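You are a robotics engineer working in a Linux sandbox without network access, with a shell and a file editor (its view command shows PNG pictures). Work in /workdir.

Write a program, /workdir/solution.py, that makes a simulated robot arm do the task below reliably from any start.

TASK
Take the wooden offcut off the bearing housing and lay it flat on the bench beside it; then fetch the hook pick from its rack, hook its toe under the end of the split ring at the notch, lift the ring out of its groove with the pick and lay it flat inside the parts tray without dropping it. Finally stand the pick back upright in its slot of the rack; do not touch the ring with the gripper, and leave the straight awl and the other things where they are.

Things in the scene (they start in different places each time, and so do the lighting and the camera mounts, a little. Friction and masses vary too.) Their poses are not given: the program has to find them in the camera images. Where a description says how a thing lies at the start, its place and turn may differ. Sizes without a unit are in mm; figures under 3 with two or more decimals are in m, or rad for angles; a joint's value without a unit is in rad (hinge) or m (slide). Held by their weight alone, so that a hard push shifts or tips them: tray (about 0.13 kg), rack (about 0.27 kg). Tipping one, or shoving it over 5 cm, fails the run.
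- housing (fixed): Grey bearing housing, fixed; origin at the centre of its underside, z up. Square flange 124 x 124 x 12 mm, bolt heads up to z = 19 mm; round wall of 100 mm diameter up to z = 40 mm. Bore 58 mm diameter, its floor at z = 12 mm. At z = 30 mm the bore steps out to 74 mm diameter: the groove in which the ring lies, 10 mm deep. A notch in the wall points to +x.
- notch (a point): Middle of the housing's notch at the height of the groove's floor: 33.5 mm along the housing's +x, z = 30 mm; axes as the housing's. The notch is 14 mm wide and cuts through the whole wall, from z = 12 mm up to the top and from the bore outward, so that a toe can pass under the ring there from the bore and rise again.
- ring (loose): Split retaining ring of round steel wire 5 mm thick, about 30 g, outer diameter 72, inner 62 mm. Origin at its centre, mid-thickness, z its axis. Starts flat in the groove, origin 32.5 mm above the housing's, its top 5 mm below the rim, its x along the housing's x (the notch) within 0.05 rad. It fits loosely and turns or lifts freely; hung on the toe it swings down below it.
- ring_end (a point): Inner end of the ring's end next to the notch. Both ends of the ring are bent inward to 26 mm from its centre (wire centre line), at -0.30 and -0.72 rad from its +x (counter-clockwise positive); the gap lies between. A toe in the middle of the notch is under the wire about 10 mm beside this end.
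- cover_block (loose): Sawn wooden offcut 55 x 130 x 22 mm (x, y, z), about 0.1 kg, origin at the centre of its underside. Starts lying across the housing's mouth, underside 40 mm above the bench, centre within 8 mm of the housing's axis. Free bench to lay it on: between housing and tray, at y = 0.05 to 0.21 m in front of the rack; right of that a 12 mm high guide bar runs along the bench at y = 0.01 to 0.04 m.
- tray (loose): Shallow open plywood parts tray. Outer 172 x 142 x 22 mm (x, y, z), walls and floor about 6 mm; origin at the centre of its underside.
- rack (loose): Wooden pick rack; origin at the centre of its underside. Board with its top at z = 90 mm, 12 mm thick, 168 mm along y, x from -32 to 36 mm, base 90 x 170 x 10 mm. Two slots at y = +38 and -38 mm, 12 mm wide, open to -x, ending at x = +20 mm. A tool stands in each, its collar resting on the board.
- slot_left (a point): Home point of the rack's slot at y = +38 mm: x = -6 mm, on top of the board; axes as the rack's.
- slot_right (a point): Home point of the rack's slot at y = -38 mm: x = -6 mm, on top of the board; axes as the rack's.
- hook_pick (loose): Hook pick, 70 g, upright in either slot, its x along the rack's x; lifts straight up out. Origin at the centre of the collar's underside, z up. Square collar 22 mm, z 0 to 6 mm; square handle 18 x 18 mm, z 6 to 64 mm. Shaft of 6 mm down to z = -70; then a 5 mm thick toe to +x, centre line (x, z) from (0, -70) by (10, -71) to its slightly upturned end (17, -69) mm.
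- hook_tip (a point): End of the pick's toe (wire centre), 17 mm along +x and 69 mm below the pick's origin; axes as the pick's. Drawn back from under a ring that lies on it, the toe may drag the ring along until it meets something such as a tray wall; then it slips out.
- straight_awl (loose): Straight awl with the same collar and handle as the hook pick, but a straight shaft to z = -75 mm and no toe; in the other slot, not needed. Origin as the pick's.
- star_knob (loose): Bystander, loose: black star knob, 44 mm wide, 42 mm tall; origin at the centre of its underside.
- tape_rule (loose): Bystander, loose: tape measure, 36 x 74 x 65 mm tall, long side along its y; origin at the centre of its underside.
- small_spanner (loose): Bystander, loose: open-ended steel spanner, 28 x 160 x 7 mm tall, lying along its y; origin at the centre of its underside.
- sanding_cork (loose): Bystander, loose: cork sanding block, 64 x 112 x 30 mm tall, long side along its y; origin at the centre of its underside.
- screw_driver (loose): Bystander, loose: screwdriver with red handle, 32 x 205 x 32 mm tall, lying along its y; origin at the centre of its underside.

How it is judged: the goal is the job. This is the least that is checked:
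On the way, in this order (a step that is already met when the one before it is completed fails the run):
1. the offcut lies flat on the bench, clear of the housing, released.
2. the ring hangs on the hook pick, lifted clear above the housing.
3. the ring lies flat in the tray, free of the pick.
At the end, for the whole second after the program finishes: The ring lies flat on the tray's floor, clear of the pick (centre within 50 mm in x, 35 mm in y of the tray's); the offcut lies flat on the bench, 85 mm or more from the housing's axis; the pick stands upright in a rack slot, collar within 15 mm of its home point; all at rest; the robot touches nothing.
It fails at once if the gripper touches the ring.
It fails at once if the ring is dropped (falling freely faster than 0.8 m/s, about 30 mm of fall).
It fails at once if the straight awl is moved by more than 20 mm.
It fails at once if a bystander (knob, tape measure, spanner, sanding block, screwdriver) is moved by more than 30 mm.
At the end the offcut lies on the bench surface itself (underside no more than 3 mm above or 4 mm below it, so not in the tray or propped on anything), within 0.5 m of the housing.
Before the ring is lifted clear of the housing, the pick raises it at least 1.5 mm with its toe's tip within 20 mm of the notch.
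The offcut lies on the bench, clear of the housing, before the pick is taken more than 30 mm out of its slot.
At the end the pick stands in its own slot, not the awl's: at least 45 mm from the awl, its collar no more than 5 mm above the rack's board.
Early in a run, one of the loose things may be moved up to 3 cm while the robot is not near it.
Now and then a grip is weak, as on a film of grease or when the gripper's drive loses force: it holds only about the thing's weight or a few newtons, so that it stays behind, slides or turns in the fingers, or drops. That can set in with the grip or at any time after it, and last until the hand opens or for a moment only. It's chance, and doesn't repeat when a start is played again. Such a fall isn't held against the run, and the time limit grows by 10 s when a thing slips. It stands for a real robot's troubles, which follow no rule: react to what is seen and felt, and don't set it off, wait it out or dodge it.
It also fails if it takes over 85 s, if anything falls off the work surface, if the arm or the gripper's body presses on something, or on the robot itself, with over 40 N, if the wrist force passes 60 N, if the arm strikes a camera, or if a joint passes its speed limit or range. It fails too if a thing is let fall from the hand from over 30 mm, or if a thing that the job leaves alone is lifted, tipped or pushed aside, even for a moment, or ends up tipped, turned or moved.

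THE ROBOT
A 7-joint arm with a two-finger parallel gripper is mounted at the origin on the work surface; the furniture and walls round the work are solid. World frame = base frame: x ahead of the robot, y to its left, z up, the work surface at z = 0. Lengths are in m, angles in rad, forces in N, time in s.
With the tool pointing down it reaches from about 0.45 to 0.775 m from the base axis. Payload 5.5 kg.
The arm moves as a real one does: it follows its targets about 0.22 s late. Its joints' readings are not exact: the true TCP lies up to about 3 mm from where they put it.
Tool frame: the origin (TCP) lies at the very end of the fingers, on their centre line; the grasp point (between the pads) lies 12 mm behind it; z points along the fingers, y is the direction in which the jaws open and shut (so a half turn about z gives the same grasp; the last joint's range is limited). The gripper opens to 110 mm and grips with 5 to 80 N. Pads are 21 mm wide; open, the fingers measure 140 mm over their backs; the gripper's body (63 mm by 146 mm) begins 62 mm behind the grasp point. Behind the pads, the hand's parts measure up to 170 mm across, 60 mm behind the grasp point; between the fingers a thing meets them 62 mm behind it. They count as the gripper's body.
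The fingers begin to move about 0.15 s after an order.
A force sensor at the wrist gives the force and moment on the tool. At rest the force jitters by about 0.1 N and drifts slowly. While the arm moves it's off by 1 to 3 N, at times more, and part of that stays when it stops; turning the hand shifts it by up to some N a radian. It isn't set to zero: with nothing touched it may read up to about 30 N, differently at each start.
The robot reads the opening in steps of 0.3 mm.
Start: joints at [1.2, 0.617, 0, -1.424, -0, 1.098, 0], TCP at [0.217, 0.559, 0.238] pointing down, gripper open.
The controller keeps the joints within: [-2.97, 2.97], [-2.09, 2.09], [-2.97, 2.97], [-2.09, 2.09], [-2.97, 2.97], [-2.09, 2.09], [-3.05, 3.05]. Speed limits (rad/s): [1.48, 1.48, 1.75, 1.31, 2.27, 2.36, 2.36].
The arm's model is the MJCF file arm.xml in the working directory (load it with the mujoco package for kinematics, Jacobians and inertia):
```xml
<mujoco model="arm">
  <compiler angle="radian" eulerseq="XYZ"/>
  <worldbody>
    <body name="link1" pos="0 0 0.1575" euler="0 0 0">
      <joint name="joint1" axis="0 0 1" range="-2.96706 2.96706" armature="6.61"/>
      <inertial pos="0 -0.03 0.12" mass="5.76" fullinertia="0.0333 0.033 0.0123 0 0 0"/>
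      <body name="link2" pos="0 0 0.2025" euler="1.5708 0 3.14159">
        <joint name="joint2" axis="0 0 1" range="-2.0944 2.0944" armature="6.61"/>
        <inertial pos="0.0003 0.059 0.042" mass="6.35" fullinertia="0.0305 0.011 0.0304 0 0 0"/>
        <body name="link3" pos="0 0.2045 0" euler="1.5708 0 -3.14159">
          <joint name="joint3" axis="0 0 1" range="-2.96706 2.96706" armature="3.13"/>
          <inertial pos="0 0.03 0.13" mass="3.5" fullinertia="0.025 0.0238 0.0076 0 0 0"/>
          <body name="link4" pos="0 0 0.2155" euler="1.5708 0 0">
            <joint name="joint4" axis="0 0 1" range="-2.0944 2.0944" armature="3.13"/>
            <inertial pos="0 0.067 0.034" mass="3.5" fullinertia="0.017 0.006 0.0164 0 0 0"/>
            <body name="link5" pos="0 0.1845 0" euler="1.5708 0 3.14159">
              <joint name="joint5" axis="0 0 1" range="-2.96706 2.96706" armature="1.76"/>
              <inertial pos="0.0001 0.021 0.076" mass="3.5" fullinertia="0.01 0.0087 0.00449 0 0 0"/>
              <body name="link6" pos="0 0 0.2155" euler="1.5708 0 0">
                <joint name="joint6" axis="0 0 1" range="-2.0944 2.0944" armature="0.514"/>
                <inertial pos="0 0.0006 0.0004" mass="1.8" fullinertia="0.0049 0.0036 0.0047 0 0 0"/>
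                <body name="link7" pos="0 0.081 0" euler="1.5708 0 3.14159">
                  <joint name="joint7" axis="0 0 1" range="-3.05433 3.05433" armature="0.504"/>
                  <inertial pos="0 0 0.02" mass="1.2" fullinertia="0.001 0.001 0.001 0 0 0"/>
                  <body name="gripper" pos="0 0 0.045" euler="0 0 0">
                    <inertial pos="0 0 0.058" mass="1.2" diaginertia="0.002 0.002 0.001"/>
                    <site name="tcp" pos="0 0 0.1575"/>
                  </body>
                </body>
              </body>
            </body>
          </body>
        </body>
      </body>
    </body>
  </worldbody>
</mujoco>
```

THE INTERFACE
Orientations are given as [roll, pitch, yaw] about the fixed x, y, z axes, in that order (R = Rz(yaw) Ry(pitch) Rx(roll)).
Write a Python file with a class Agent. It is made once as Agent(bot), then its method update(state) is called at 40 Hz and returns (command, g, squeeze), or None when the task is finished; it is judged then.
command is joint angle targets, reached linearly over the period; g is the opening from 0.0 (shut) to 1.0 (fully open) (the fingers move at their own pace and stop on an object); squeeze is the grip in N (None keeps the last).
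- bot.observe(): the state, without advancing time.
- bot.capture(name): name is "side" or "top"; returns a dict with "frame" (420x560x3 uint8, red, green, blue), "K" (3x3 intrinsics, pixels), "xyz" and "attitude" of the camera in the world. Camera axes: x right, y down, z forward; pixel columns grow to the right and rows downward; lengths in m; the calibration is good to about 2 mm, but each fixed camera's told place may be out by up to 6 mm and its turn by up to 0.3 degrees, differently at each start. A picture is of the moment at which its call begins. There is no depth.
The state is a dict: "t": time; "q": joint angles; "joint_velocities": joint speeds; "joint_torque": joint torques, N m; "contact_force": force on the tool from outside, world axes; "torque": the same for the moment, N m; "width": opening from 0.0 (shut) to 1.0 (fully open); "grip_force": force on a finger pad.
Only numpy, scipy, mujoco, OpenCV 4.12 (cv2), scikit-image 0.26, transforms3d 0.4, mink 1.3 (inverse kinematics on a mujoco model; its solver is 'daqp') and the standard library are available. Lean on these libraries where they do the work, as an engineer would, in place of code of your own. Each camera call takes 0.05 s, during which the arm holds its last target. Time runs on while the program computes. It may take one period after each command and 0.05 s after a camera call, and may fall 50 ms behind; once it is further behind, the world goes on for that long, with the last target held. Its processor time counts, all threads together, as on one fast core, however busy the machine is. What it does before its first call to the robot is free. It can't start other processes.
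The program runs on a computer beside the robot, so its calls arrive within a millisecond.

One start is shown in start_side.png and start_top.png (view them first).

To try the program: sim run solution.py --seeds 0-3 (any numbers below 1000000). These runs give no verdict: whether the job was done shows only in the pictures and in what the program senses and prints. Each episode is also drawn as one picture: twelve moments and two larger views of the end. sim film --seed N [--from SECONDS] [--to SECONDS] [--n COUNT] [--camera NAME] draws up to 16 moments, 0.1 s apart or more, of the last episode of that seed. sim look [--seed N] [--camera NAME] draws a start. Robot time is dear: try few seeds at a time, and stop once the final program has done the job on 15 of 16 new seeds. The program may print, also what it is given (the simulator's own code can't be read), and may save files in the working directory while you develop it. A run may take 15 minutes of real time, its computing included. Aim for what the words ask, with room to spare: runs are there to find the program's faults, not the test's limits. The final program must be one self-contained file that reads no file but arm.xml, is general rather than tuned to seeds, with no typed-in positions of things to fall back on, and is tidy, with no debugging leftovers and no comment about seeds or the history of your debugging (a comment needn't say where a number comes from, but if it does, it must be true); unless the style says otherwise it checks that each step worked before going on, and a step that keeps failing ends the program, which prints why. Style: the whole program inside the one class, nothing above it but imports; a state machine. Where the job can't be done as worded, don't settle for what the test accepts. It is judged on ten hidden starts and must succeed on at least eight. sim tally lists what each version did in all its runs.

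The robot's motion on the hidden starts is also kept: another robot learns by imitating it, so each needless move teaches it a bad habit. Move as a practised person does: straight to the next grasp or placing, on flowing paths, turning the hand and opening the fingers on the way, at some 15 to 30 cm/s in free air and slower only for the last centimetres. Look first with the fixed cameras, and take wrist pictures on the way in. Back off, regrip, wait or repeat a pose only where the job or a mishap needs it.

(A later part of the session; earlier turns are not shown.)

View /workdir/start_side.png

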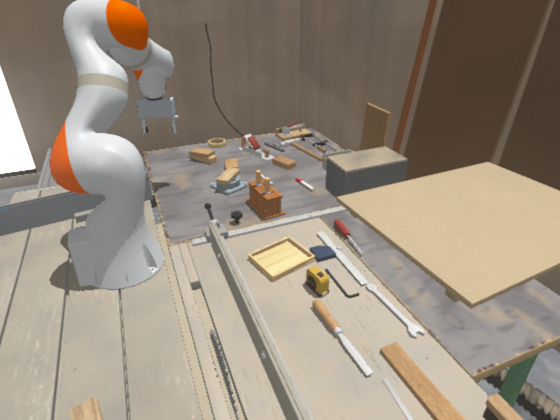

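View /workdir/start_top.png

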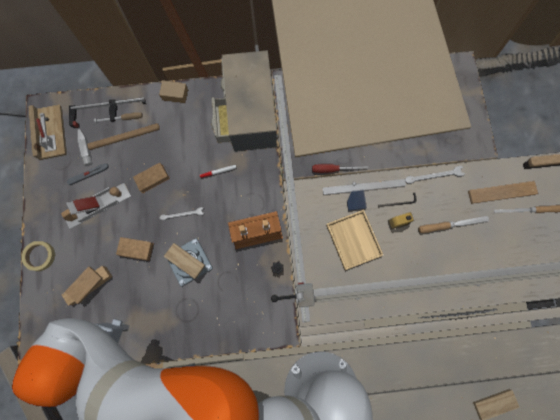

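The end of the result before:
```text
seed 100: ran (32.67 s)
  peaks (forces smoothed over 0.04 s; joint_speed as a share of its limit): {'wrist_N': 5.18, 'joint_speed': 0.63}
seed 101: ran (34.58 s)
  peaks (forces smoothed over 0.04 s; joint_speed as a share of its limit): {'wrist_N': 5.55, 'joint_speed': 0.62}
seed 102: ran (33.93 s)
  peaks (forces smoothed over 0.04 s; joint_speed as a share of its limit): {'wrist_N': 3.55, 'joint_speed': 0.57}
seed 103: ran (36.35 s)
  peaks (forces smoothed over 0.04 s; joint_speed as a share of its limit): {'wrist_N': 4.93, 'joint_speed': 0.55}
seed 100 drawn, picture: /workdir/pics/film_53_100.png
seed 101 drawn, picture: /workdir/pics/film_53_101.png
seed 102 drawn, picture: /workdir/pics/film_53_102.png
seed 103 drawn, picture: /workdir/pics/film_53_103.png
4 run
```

```bash
cd /workdir && cat > ends.py <<'E'
import cv2,glob,sys,os,numpy as np
R=[]
for k in sys.argv[1:]:
    im=cv2.imread(max(glob.glob(f'pics/film_*_{k}.png'),key=os.path.getmtime))[675:]
    t=cv2.resize(im[110:350,110:470],None,fx=2.1,fy=2.1,interpolation=cv2.INTER_CUBIC)
    s=cv2.resize(im[150:318,770:1030],None,fx=3,fy=3,interpolation=cv2.INTER_CUBIC)
    r=np.hstack([t,s]);cv2.putText(r,k,(5,25),0,.8,(0,255,255),2);R.append(r)
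cv2.imwrite('a.png',np.vstack(R))
E
python ends.py 100 101 102 103
```

View /workdir/a.png

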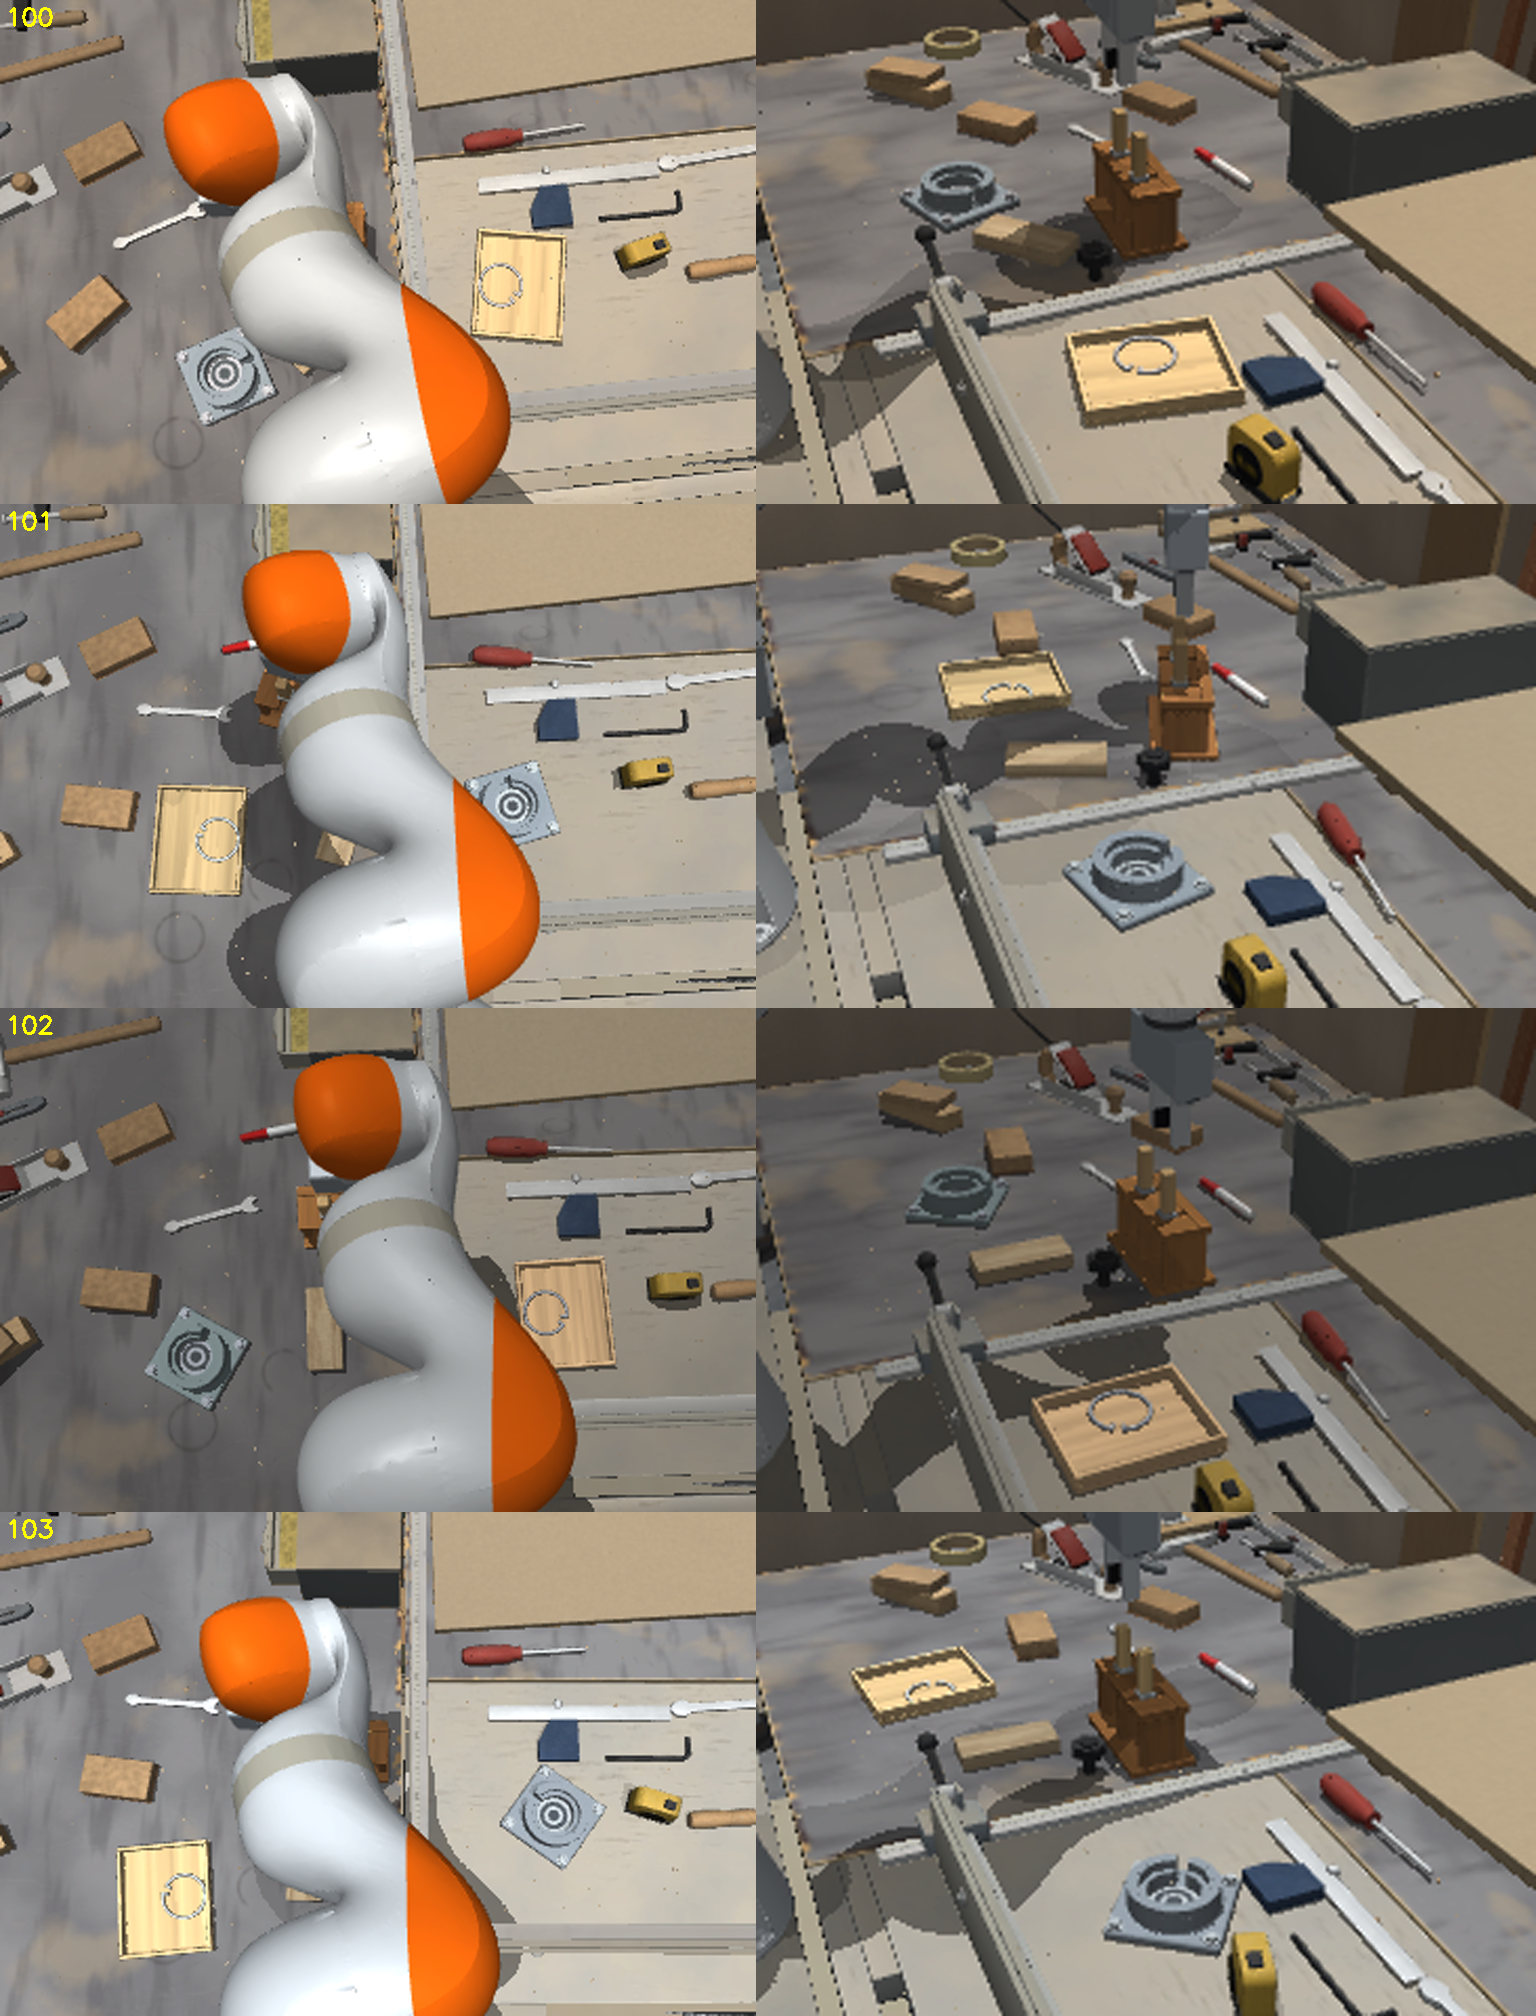

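```bash
cd /workdir && sim run solution.py --seeds 104-107 | grep -v drawn; python ends.py 104 105 106 107
```

View /workdir/a.png

```text
seed 104: ran (33.0 s)
  peaks (forces smoothed over 0.04 s; joint_speed as a share of its limit): {'wrist_N': 3.19, 'joint_speed': 0.62}
seed 105: ran (33.12 s, 0.05 s of it while the program computed)
  peaks (forces smoothed over 0.04 s; joint_speed as a share of its limit): {'wrist_N': 3.49, 'joint_speed': 0.64}
seed 106: ran (35.4 s)
  peaks (forces smoothed over 0.04 s; joint_speed as a share of its limit): {'wrist_N': 5.57, 'joint_speed': 0.64}
seed 107: ran (34.73 s)
  peaks (forces smoothed over 0.04 s; joint_speed as a share of its limit): {'wrist_N': 14.64, 'joint_speed': 0.72}
4 run
```

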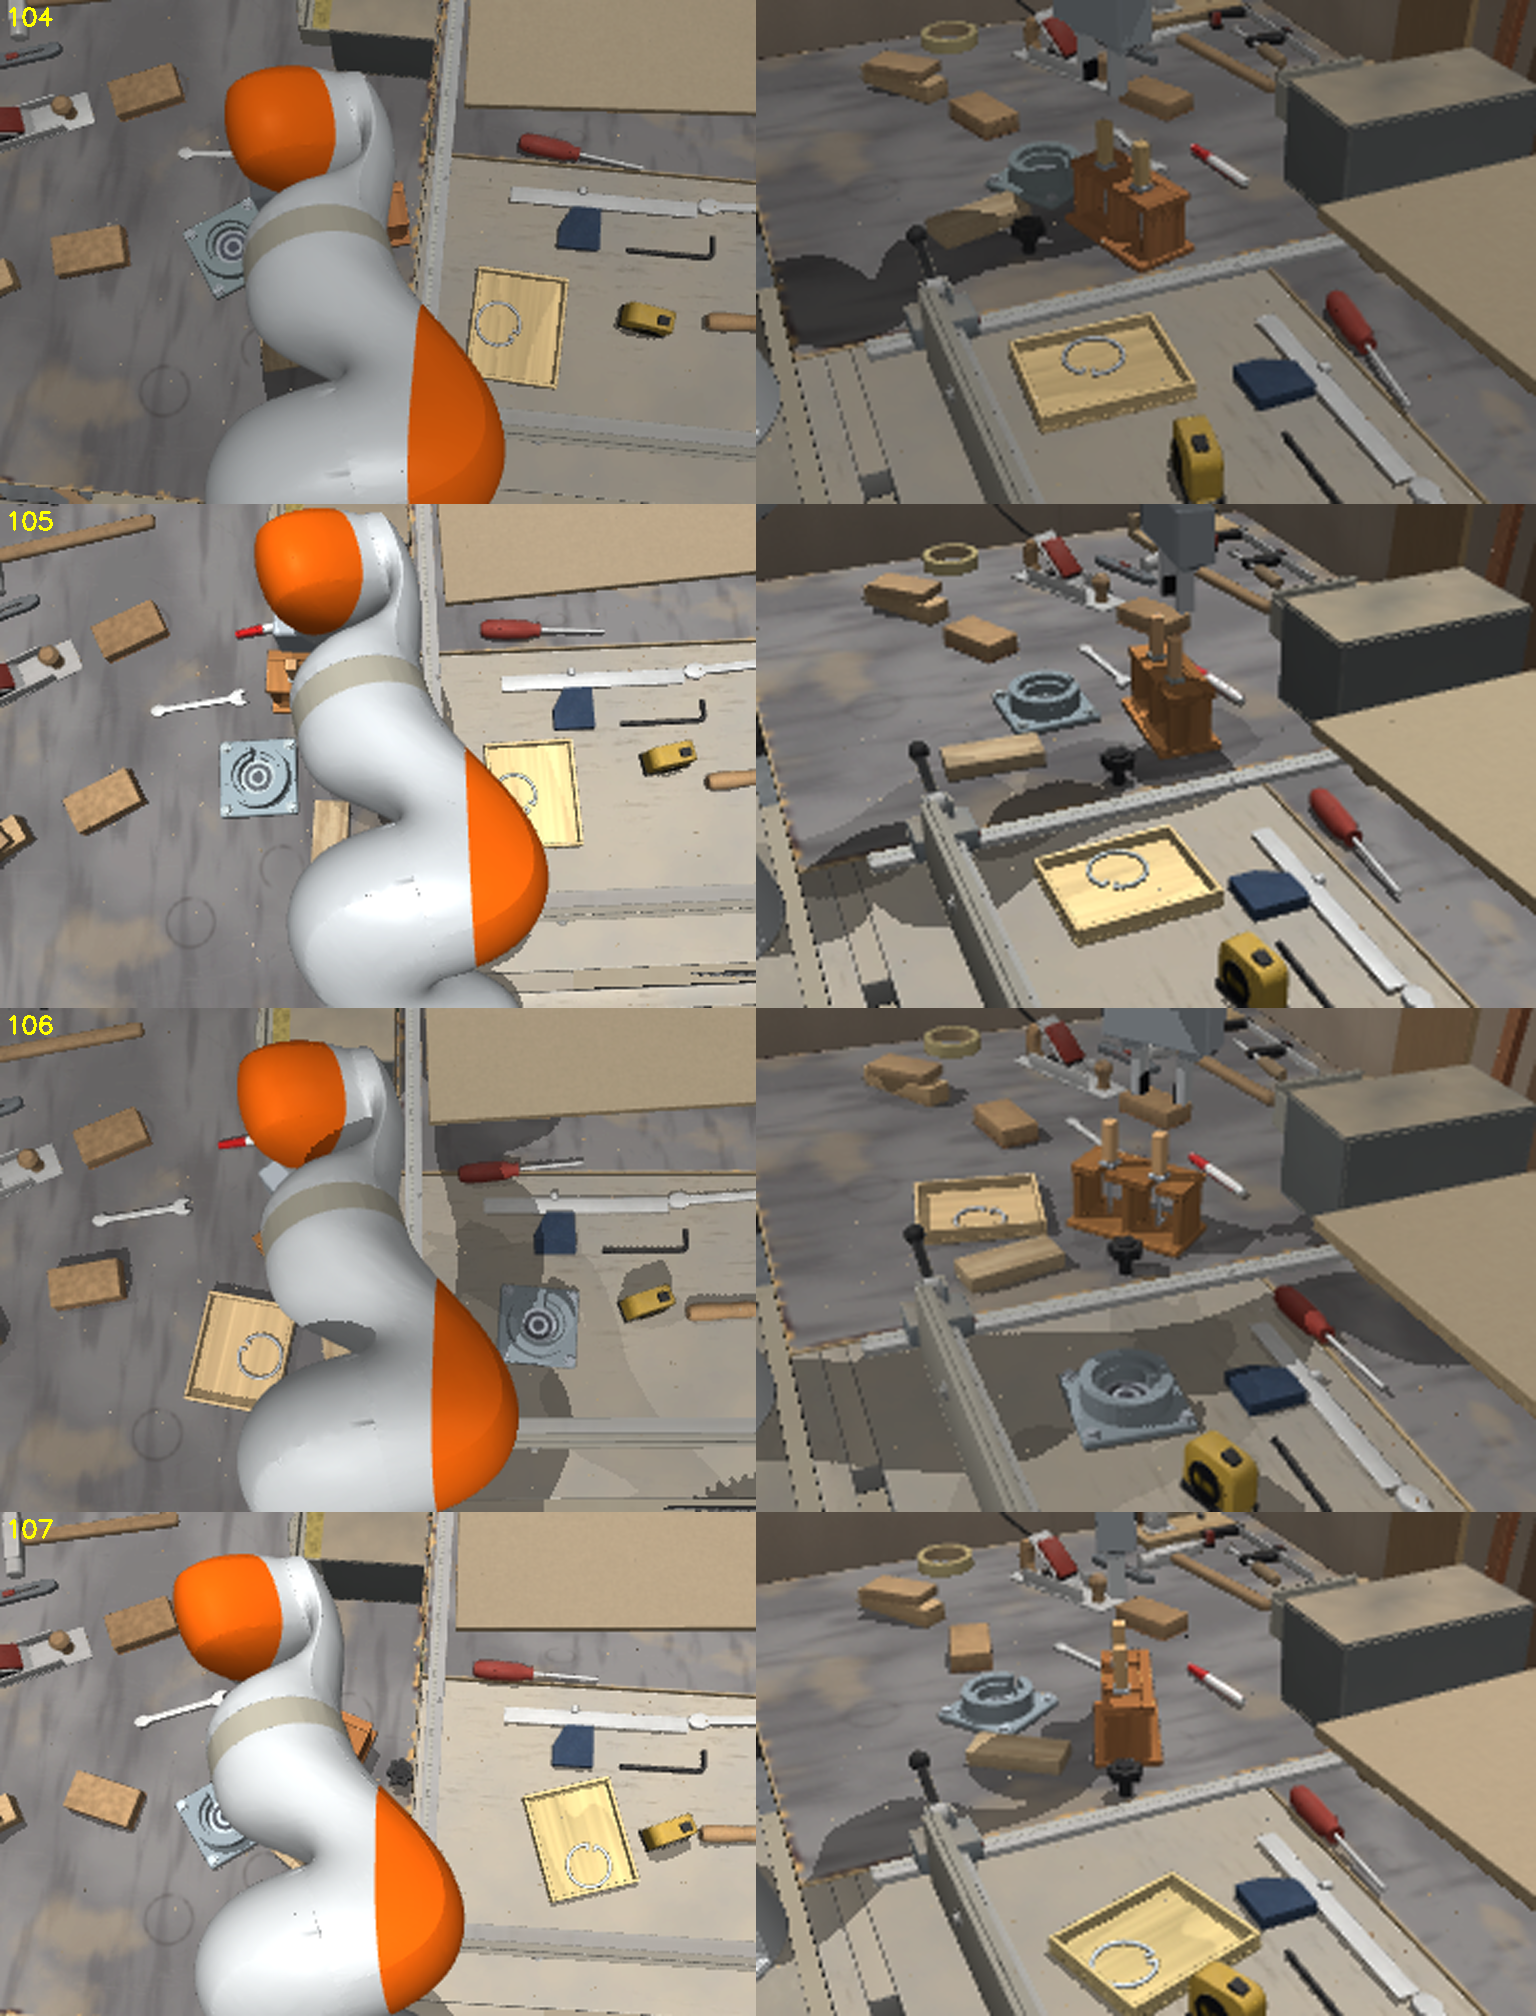

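```bash
cd /workdir && sim run solution.py --seeds 108-111 | grep -v drawn; python ends.py 108 109 110 111
```

View /workdir/a.png

```text
seed 108: ran (35.95 s)
  peaks (forces smoothed over 0.04 s; joint_speed as a share of its limit): {'wrist_N': 5.82, 'joint_speed': 0.63}
  printed:
    Trying again: the pick does not stay in the hand
seed 109: ran (34.85 s)
  peaks (forces smoothed over 0.04 s; joint_speed as a share of its limit): {'wrist_N': 5.71, 'joint_speed': 0.63}
seed 110: ran (34.93 s, 0.05 s of it while the program computed)
  peaks (forces smoothed over 0.04 s; joint_speed as a share of its limit): {'wrist_N': 6.32, 'joint_speed': 0.61}
seed 111: ran (34.6 s)
  peaks (forces smoothed over 0.04 s; joint_speed as a share of its limit): {'wrist_N': 6.13, 'joint_speed': 0.57}
4 run
```

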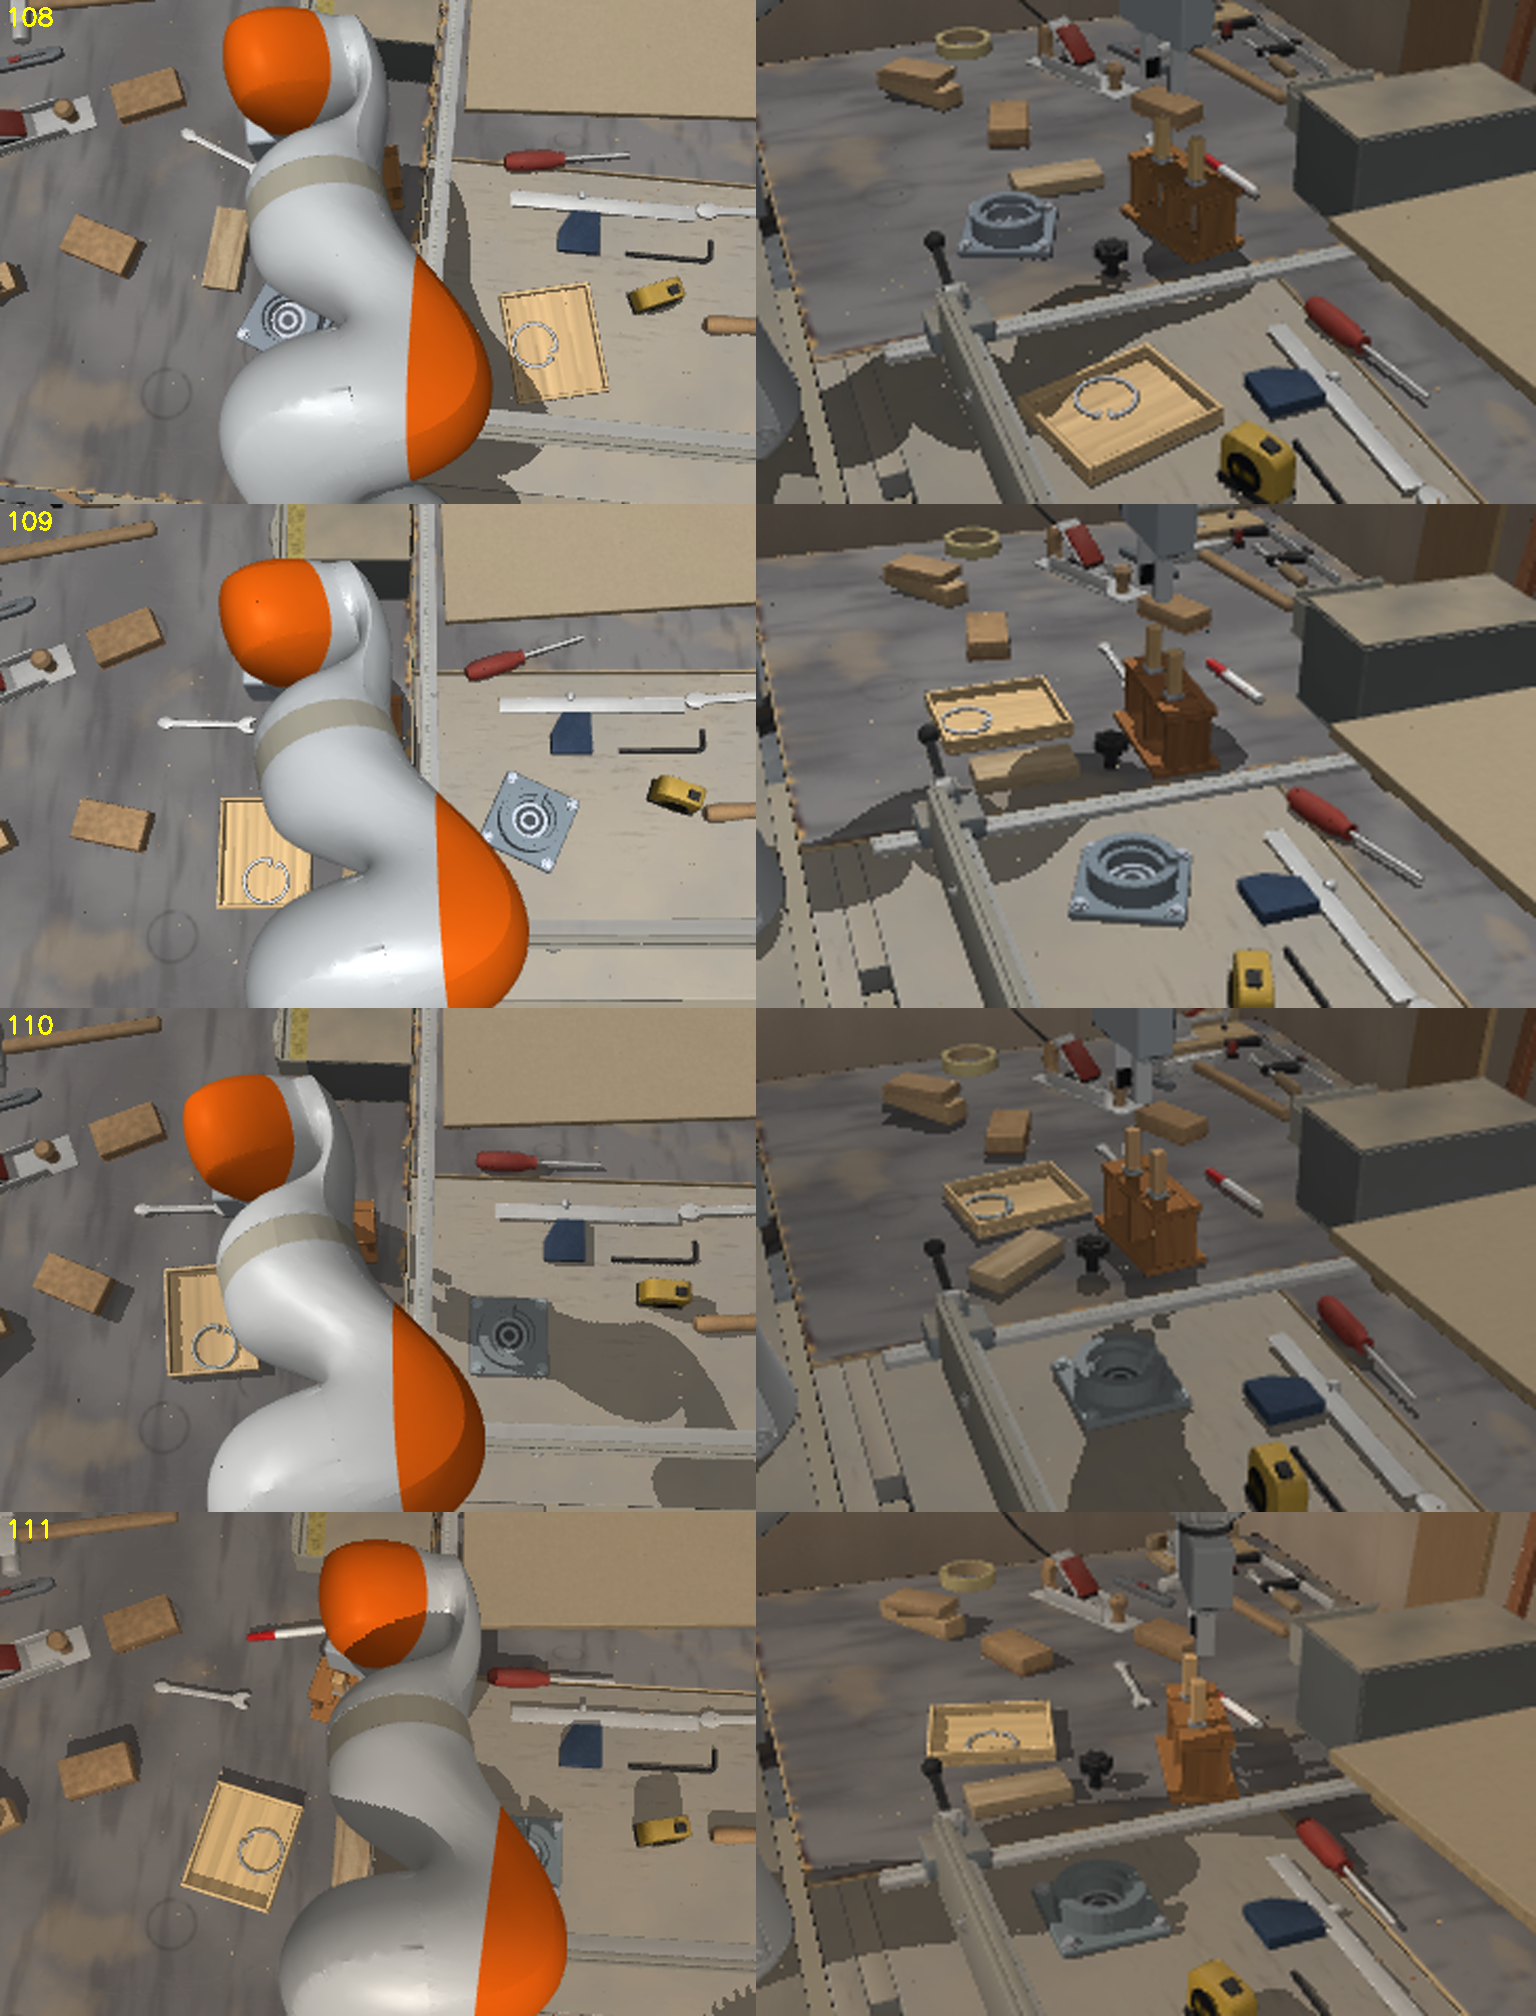

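```bash
cd /workdir && sim run solution.py --seeds 112-115 | grep -v drawn; python ends.py 112 113 114 115; sim tally
```

View /workdir/a.png

```text
seed 112: ran (33.17 s, 0.05 s of it while the program computed)
  peaks (forces smoothed over 0.04 s; joint_speed as a share of its limit): {'wrist_N': 4.35, 'joint_speed': 0.67}
seed 113: ran (33.7 s)
  peaks (forces smoothed over 0.04 s; joint_speed as a share of its limit): {'wrist_N': 4.47, 'joint_speed': 0.56}
seed 114: ran (42.73 s, 0.05 s of it while the program computed)
  peaks (forces smoothed over 0.04 s; joint_speed as a share of its limit): {'wrist_N': 5.09, 'joint_speed': 0.69}
  printed:
    Trying again: the nudge does not tell the pick from the awl
seed 115: ran (35.95 s, 0.05 s of it while the program computed)
  peaks (forces smoothed over 0.04 s; joint_speed as a share of its limit): {'wrist_N': 5.38, 'joint_speed': 0.67}
4 run
versions 1-5: 36 runs
version 6, dev.py: 1 runs, on seeds 15; peak wrist force 3 N, highest fall 0 mm, largest shift of a thing to be left alone 0 mm
version 7, dev.py: 1 runs, on seeds 15; peak wrist force 3 N, highest fall 1 mm, largest shift of a thing to be left alone 0 mm
version 8, dev.py: 1 runs, on seeds 18; peak wrist force 5 N, highest fall 1 mm, largest shift of a thing to be left alone 2 mm
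version 9, dev.py: 1 runs, on seeds 19; peak wrist force 6 N, highest fall 1 mm, largest shift of a thing to be left alone 0 mm
version 10, dev.py: 1 runs, on seeds 20; peak wrist force 4 N, highest fall 1 mm, largest shift of a thing to be left alone 0 mm
version 11, dev.py: 1 runs, on seeds 21; peak wrist force 62 N, highest fall 104 mm, largest shift of a thing to be left alone 2 mm
version 12, dev.py: 1 runs, on seeds 21; peak wrist force 9 N, highest fall 104 mm, largest shift of a thing to be left alone 2 mm
version 13, dev.py: 1 runs, on seeds 22; peak wrist force 69 N, highest fall 29 mm, largest shift of a thing to be left alone 0 mm
version 14, dev.py: 2 runs, on seeds 23-24; peak wrist force 6 N, highest fall 1 mm, largest shift of a thing to be left alone 0 mm
version 15, dev.py: 1 runs, on seeds 25; peak wrist force 7 N, highest fall 1 mm, largest shift of a thing to be left alone 0 mm
version 16, dev.py: 2 runs, on seeds 26; peak wrist force 15 N, highest fall 4 mm, largest shift of a thing to be left alone 0 mm
version 17, solution.py as it stands: 16 runs, on seeds 100-115; peak wrist force 15 N, highest fall 1 mm, largest shift of a thing to be left alone 0 mm
```

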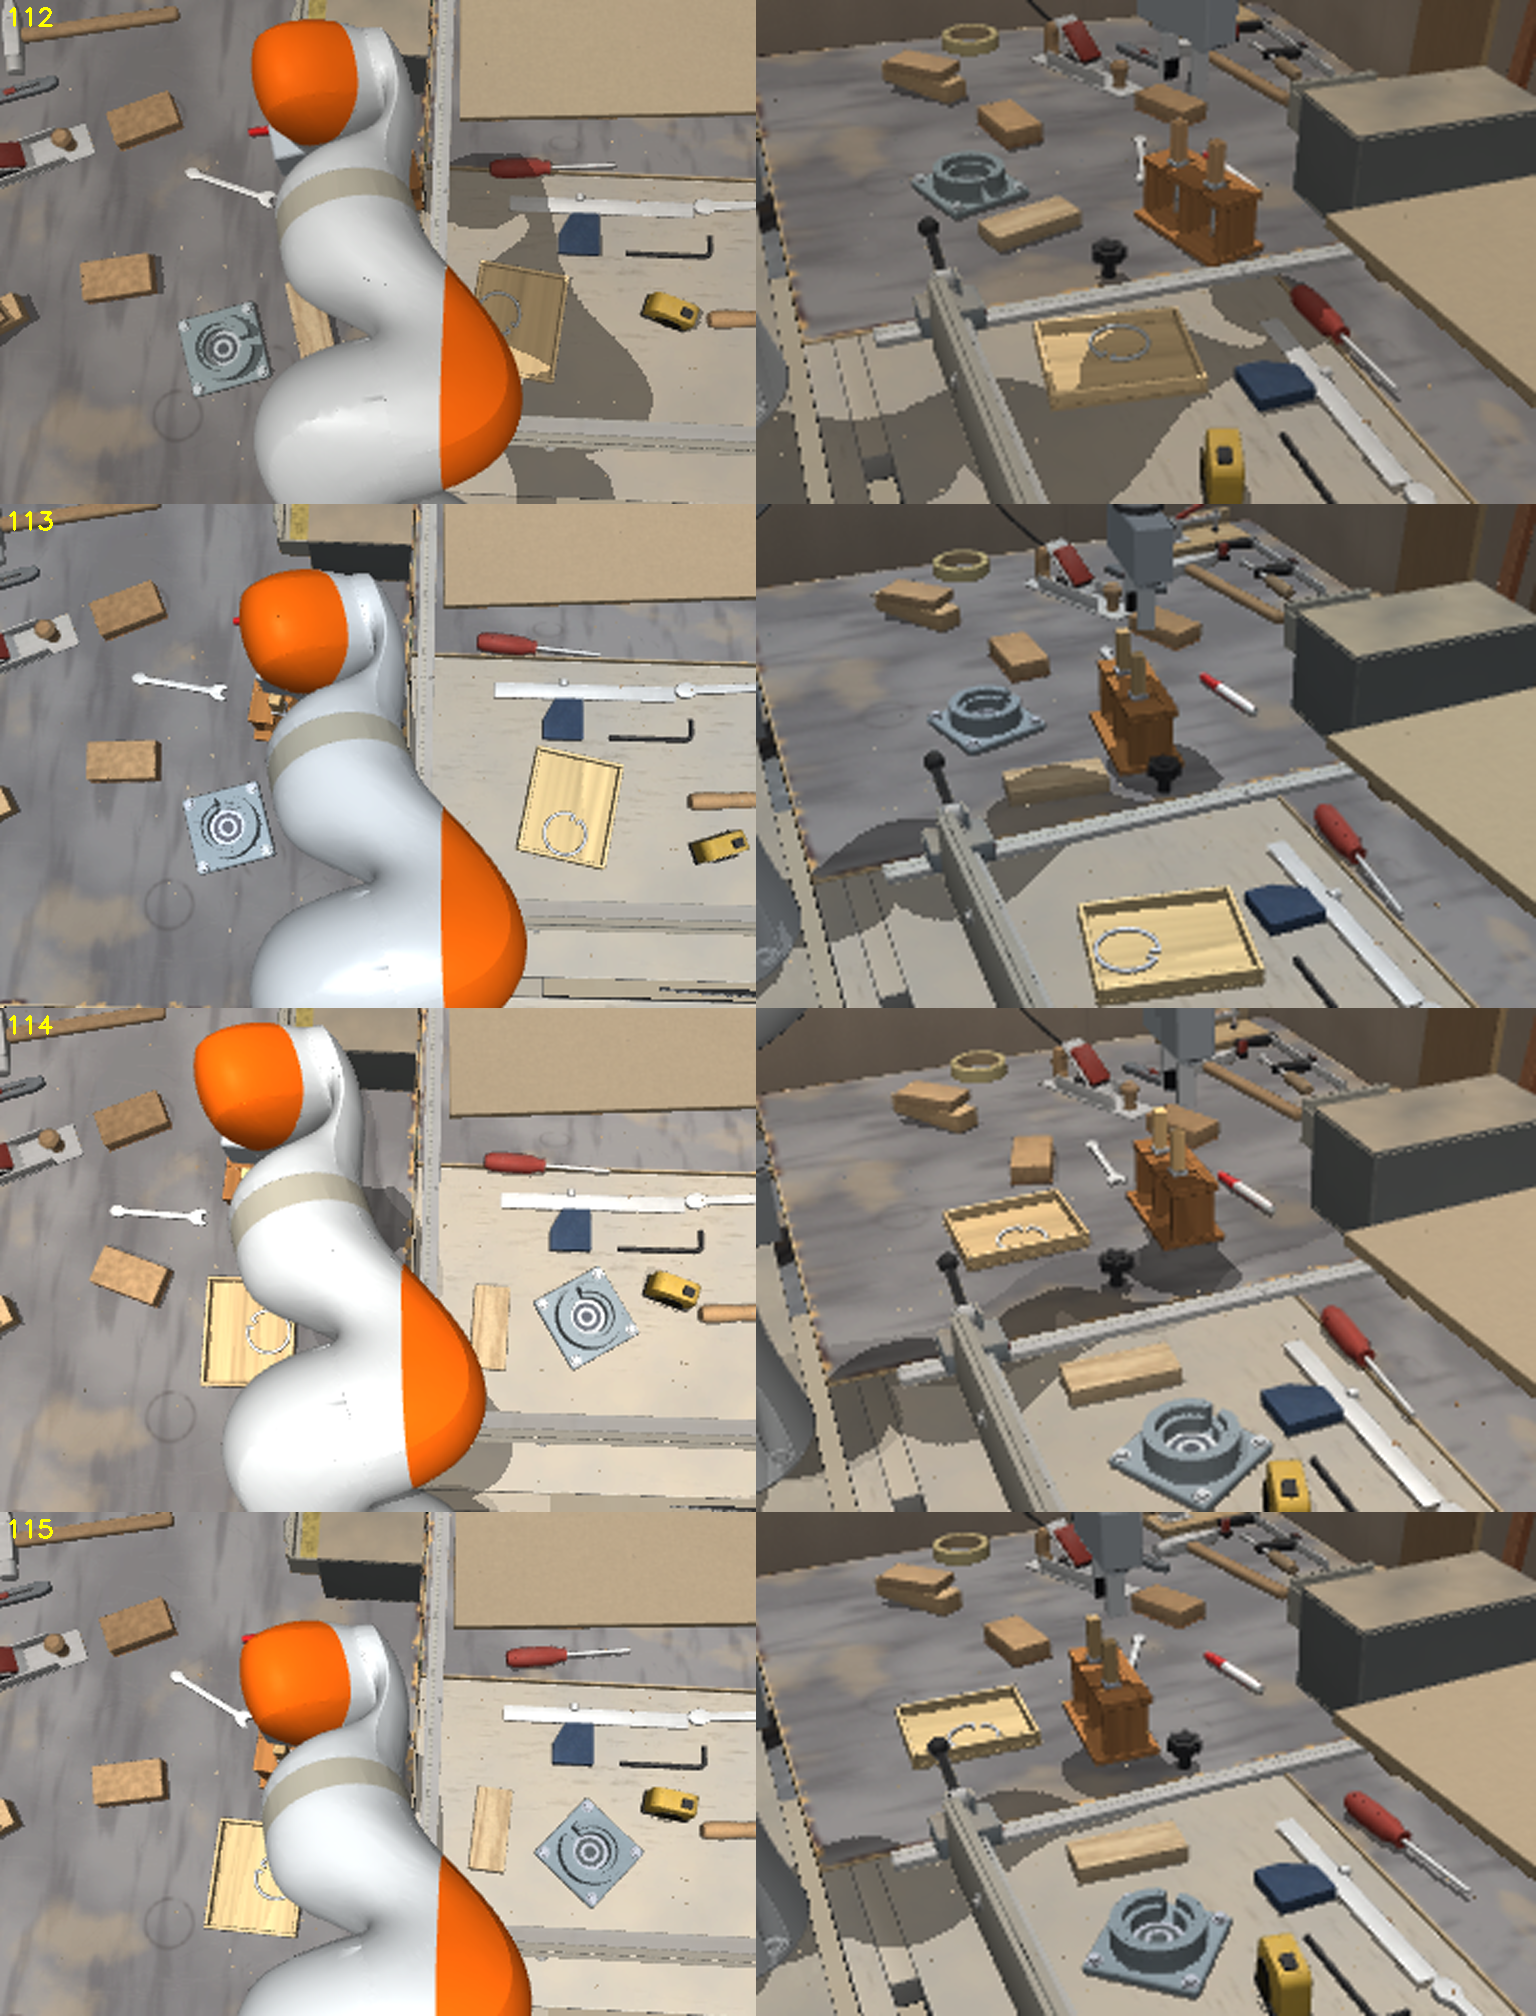

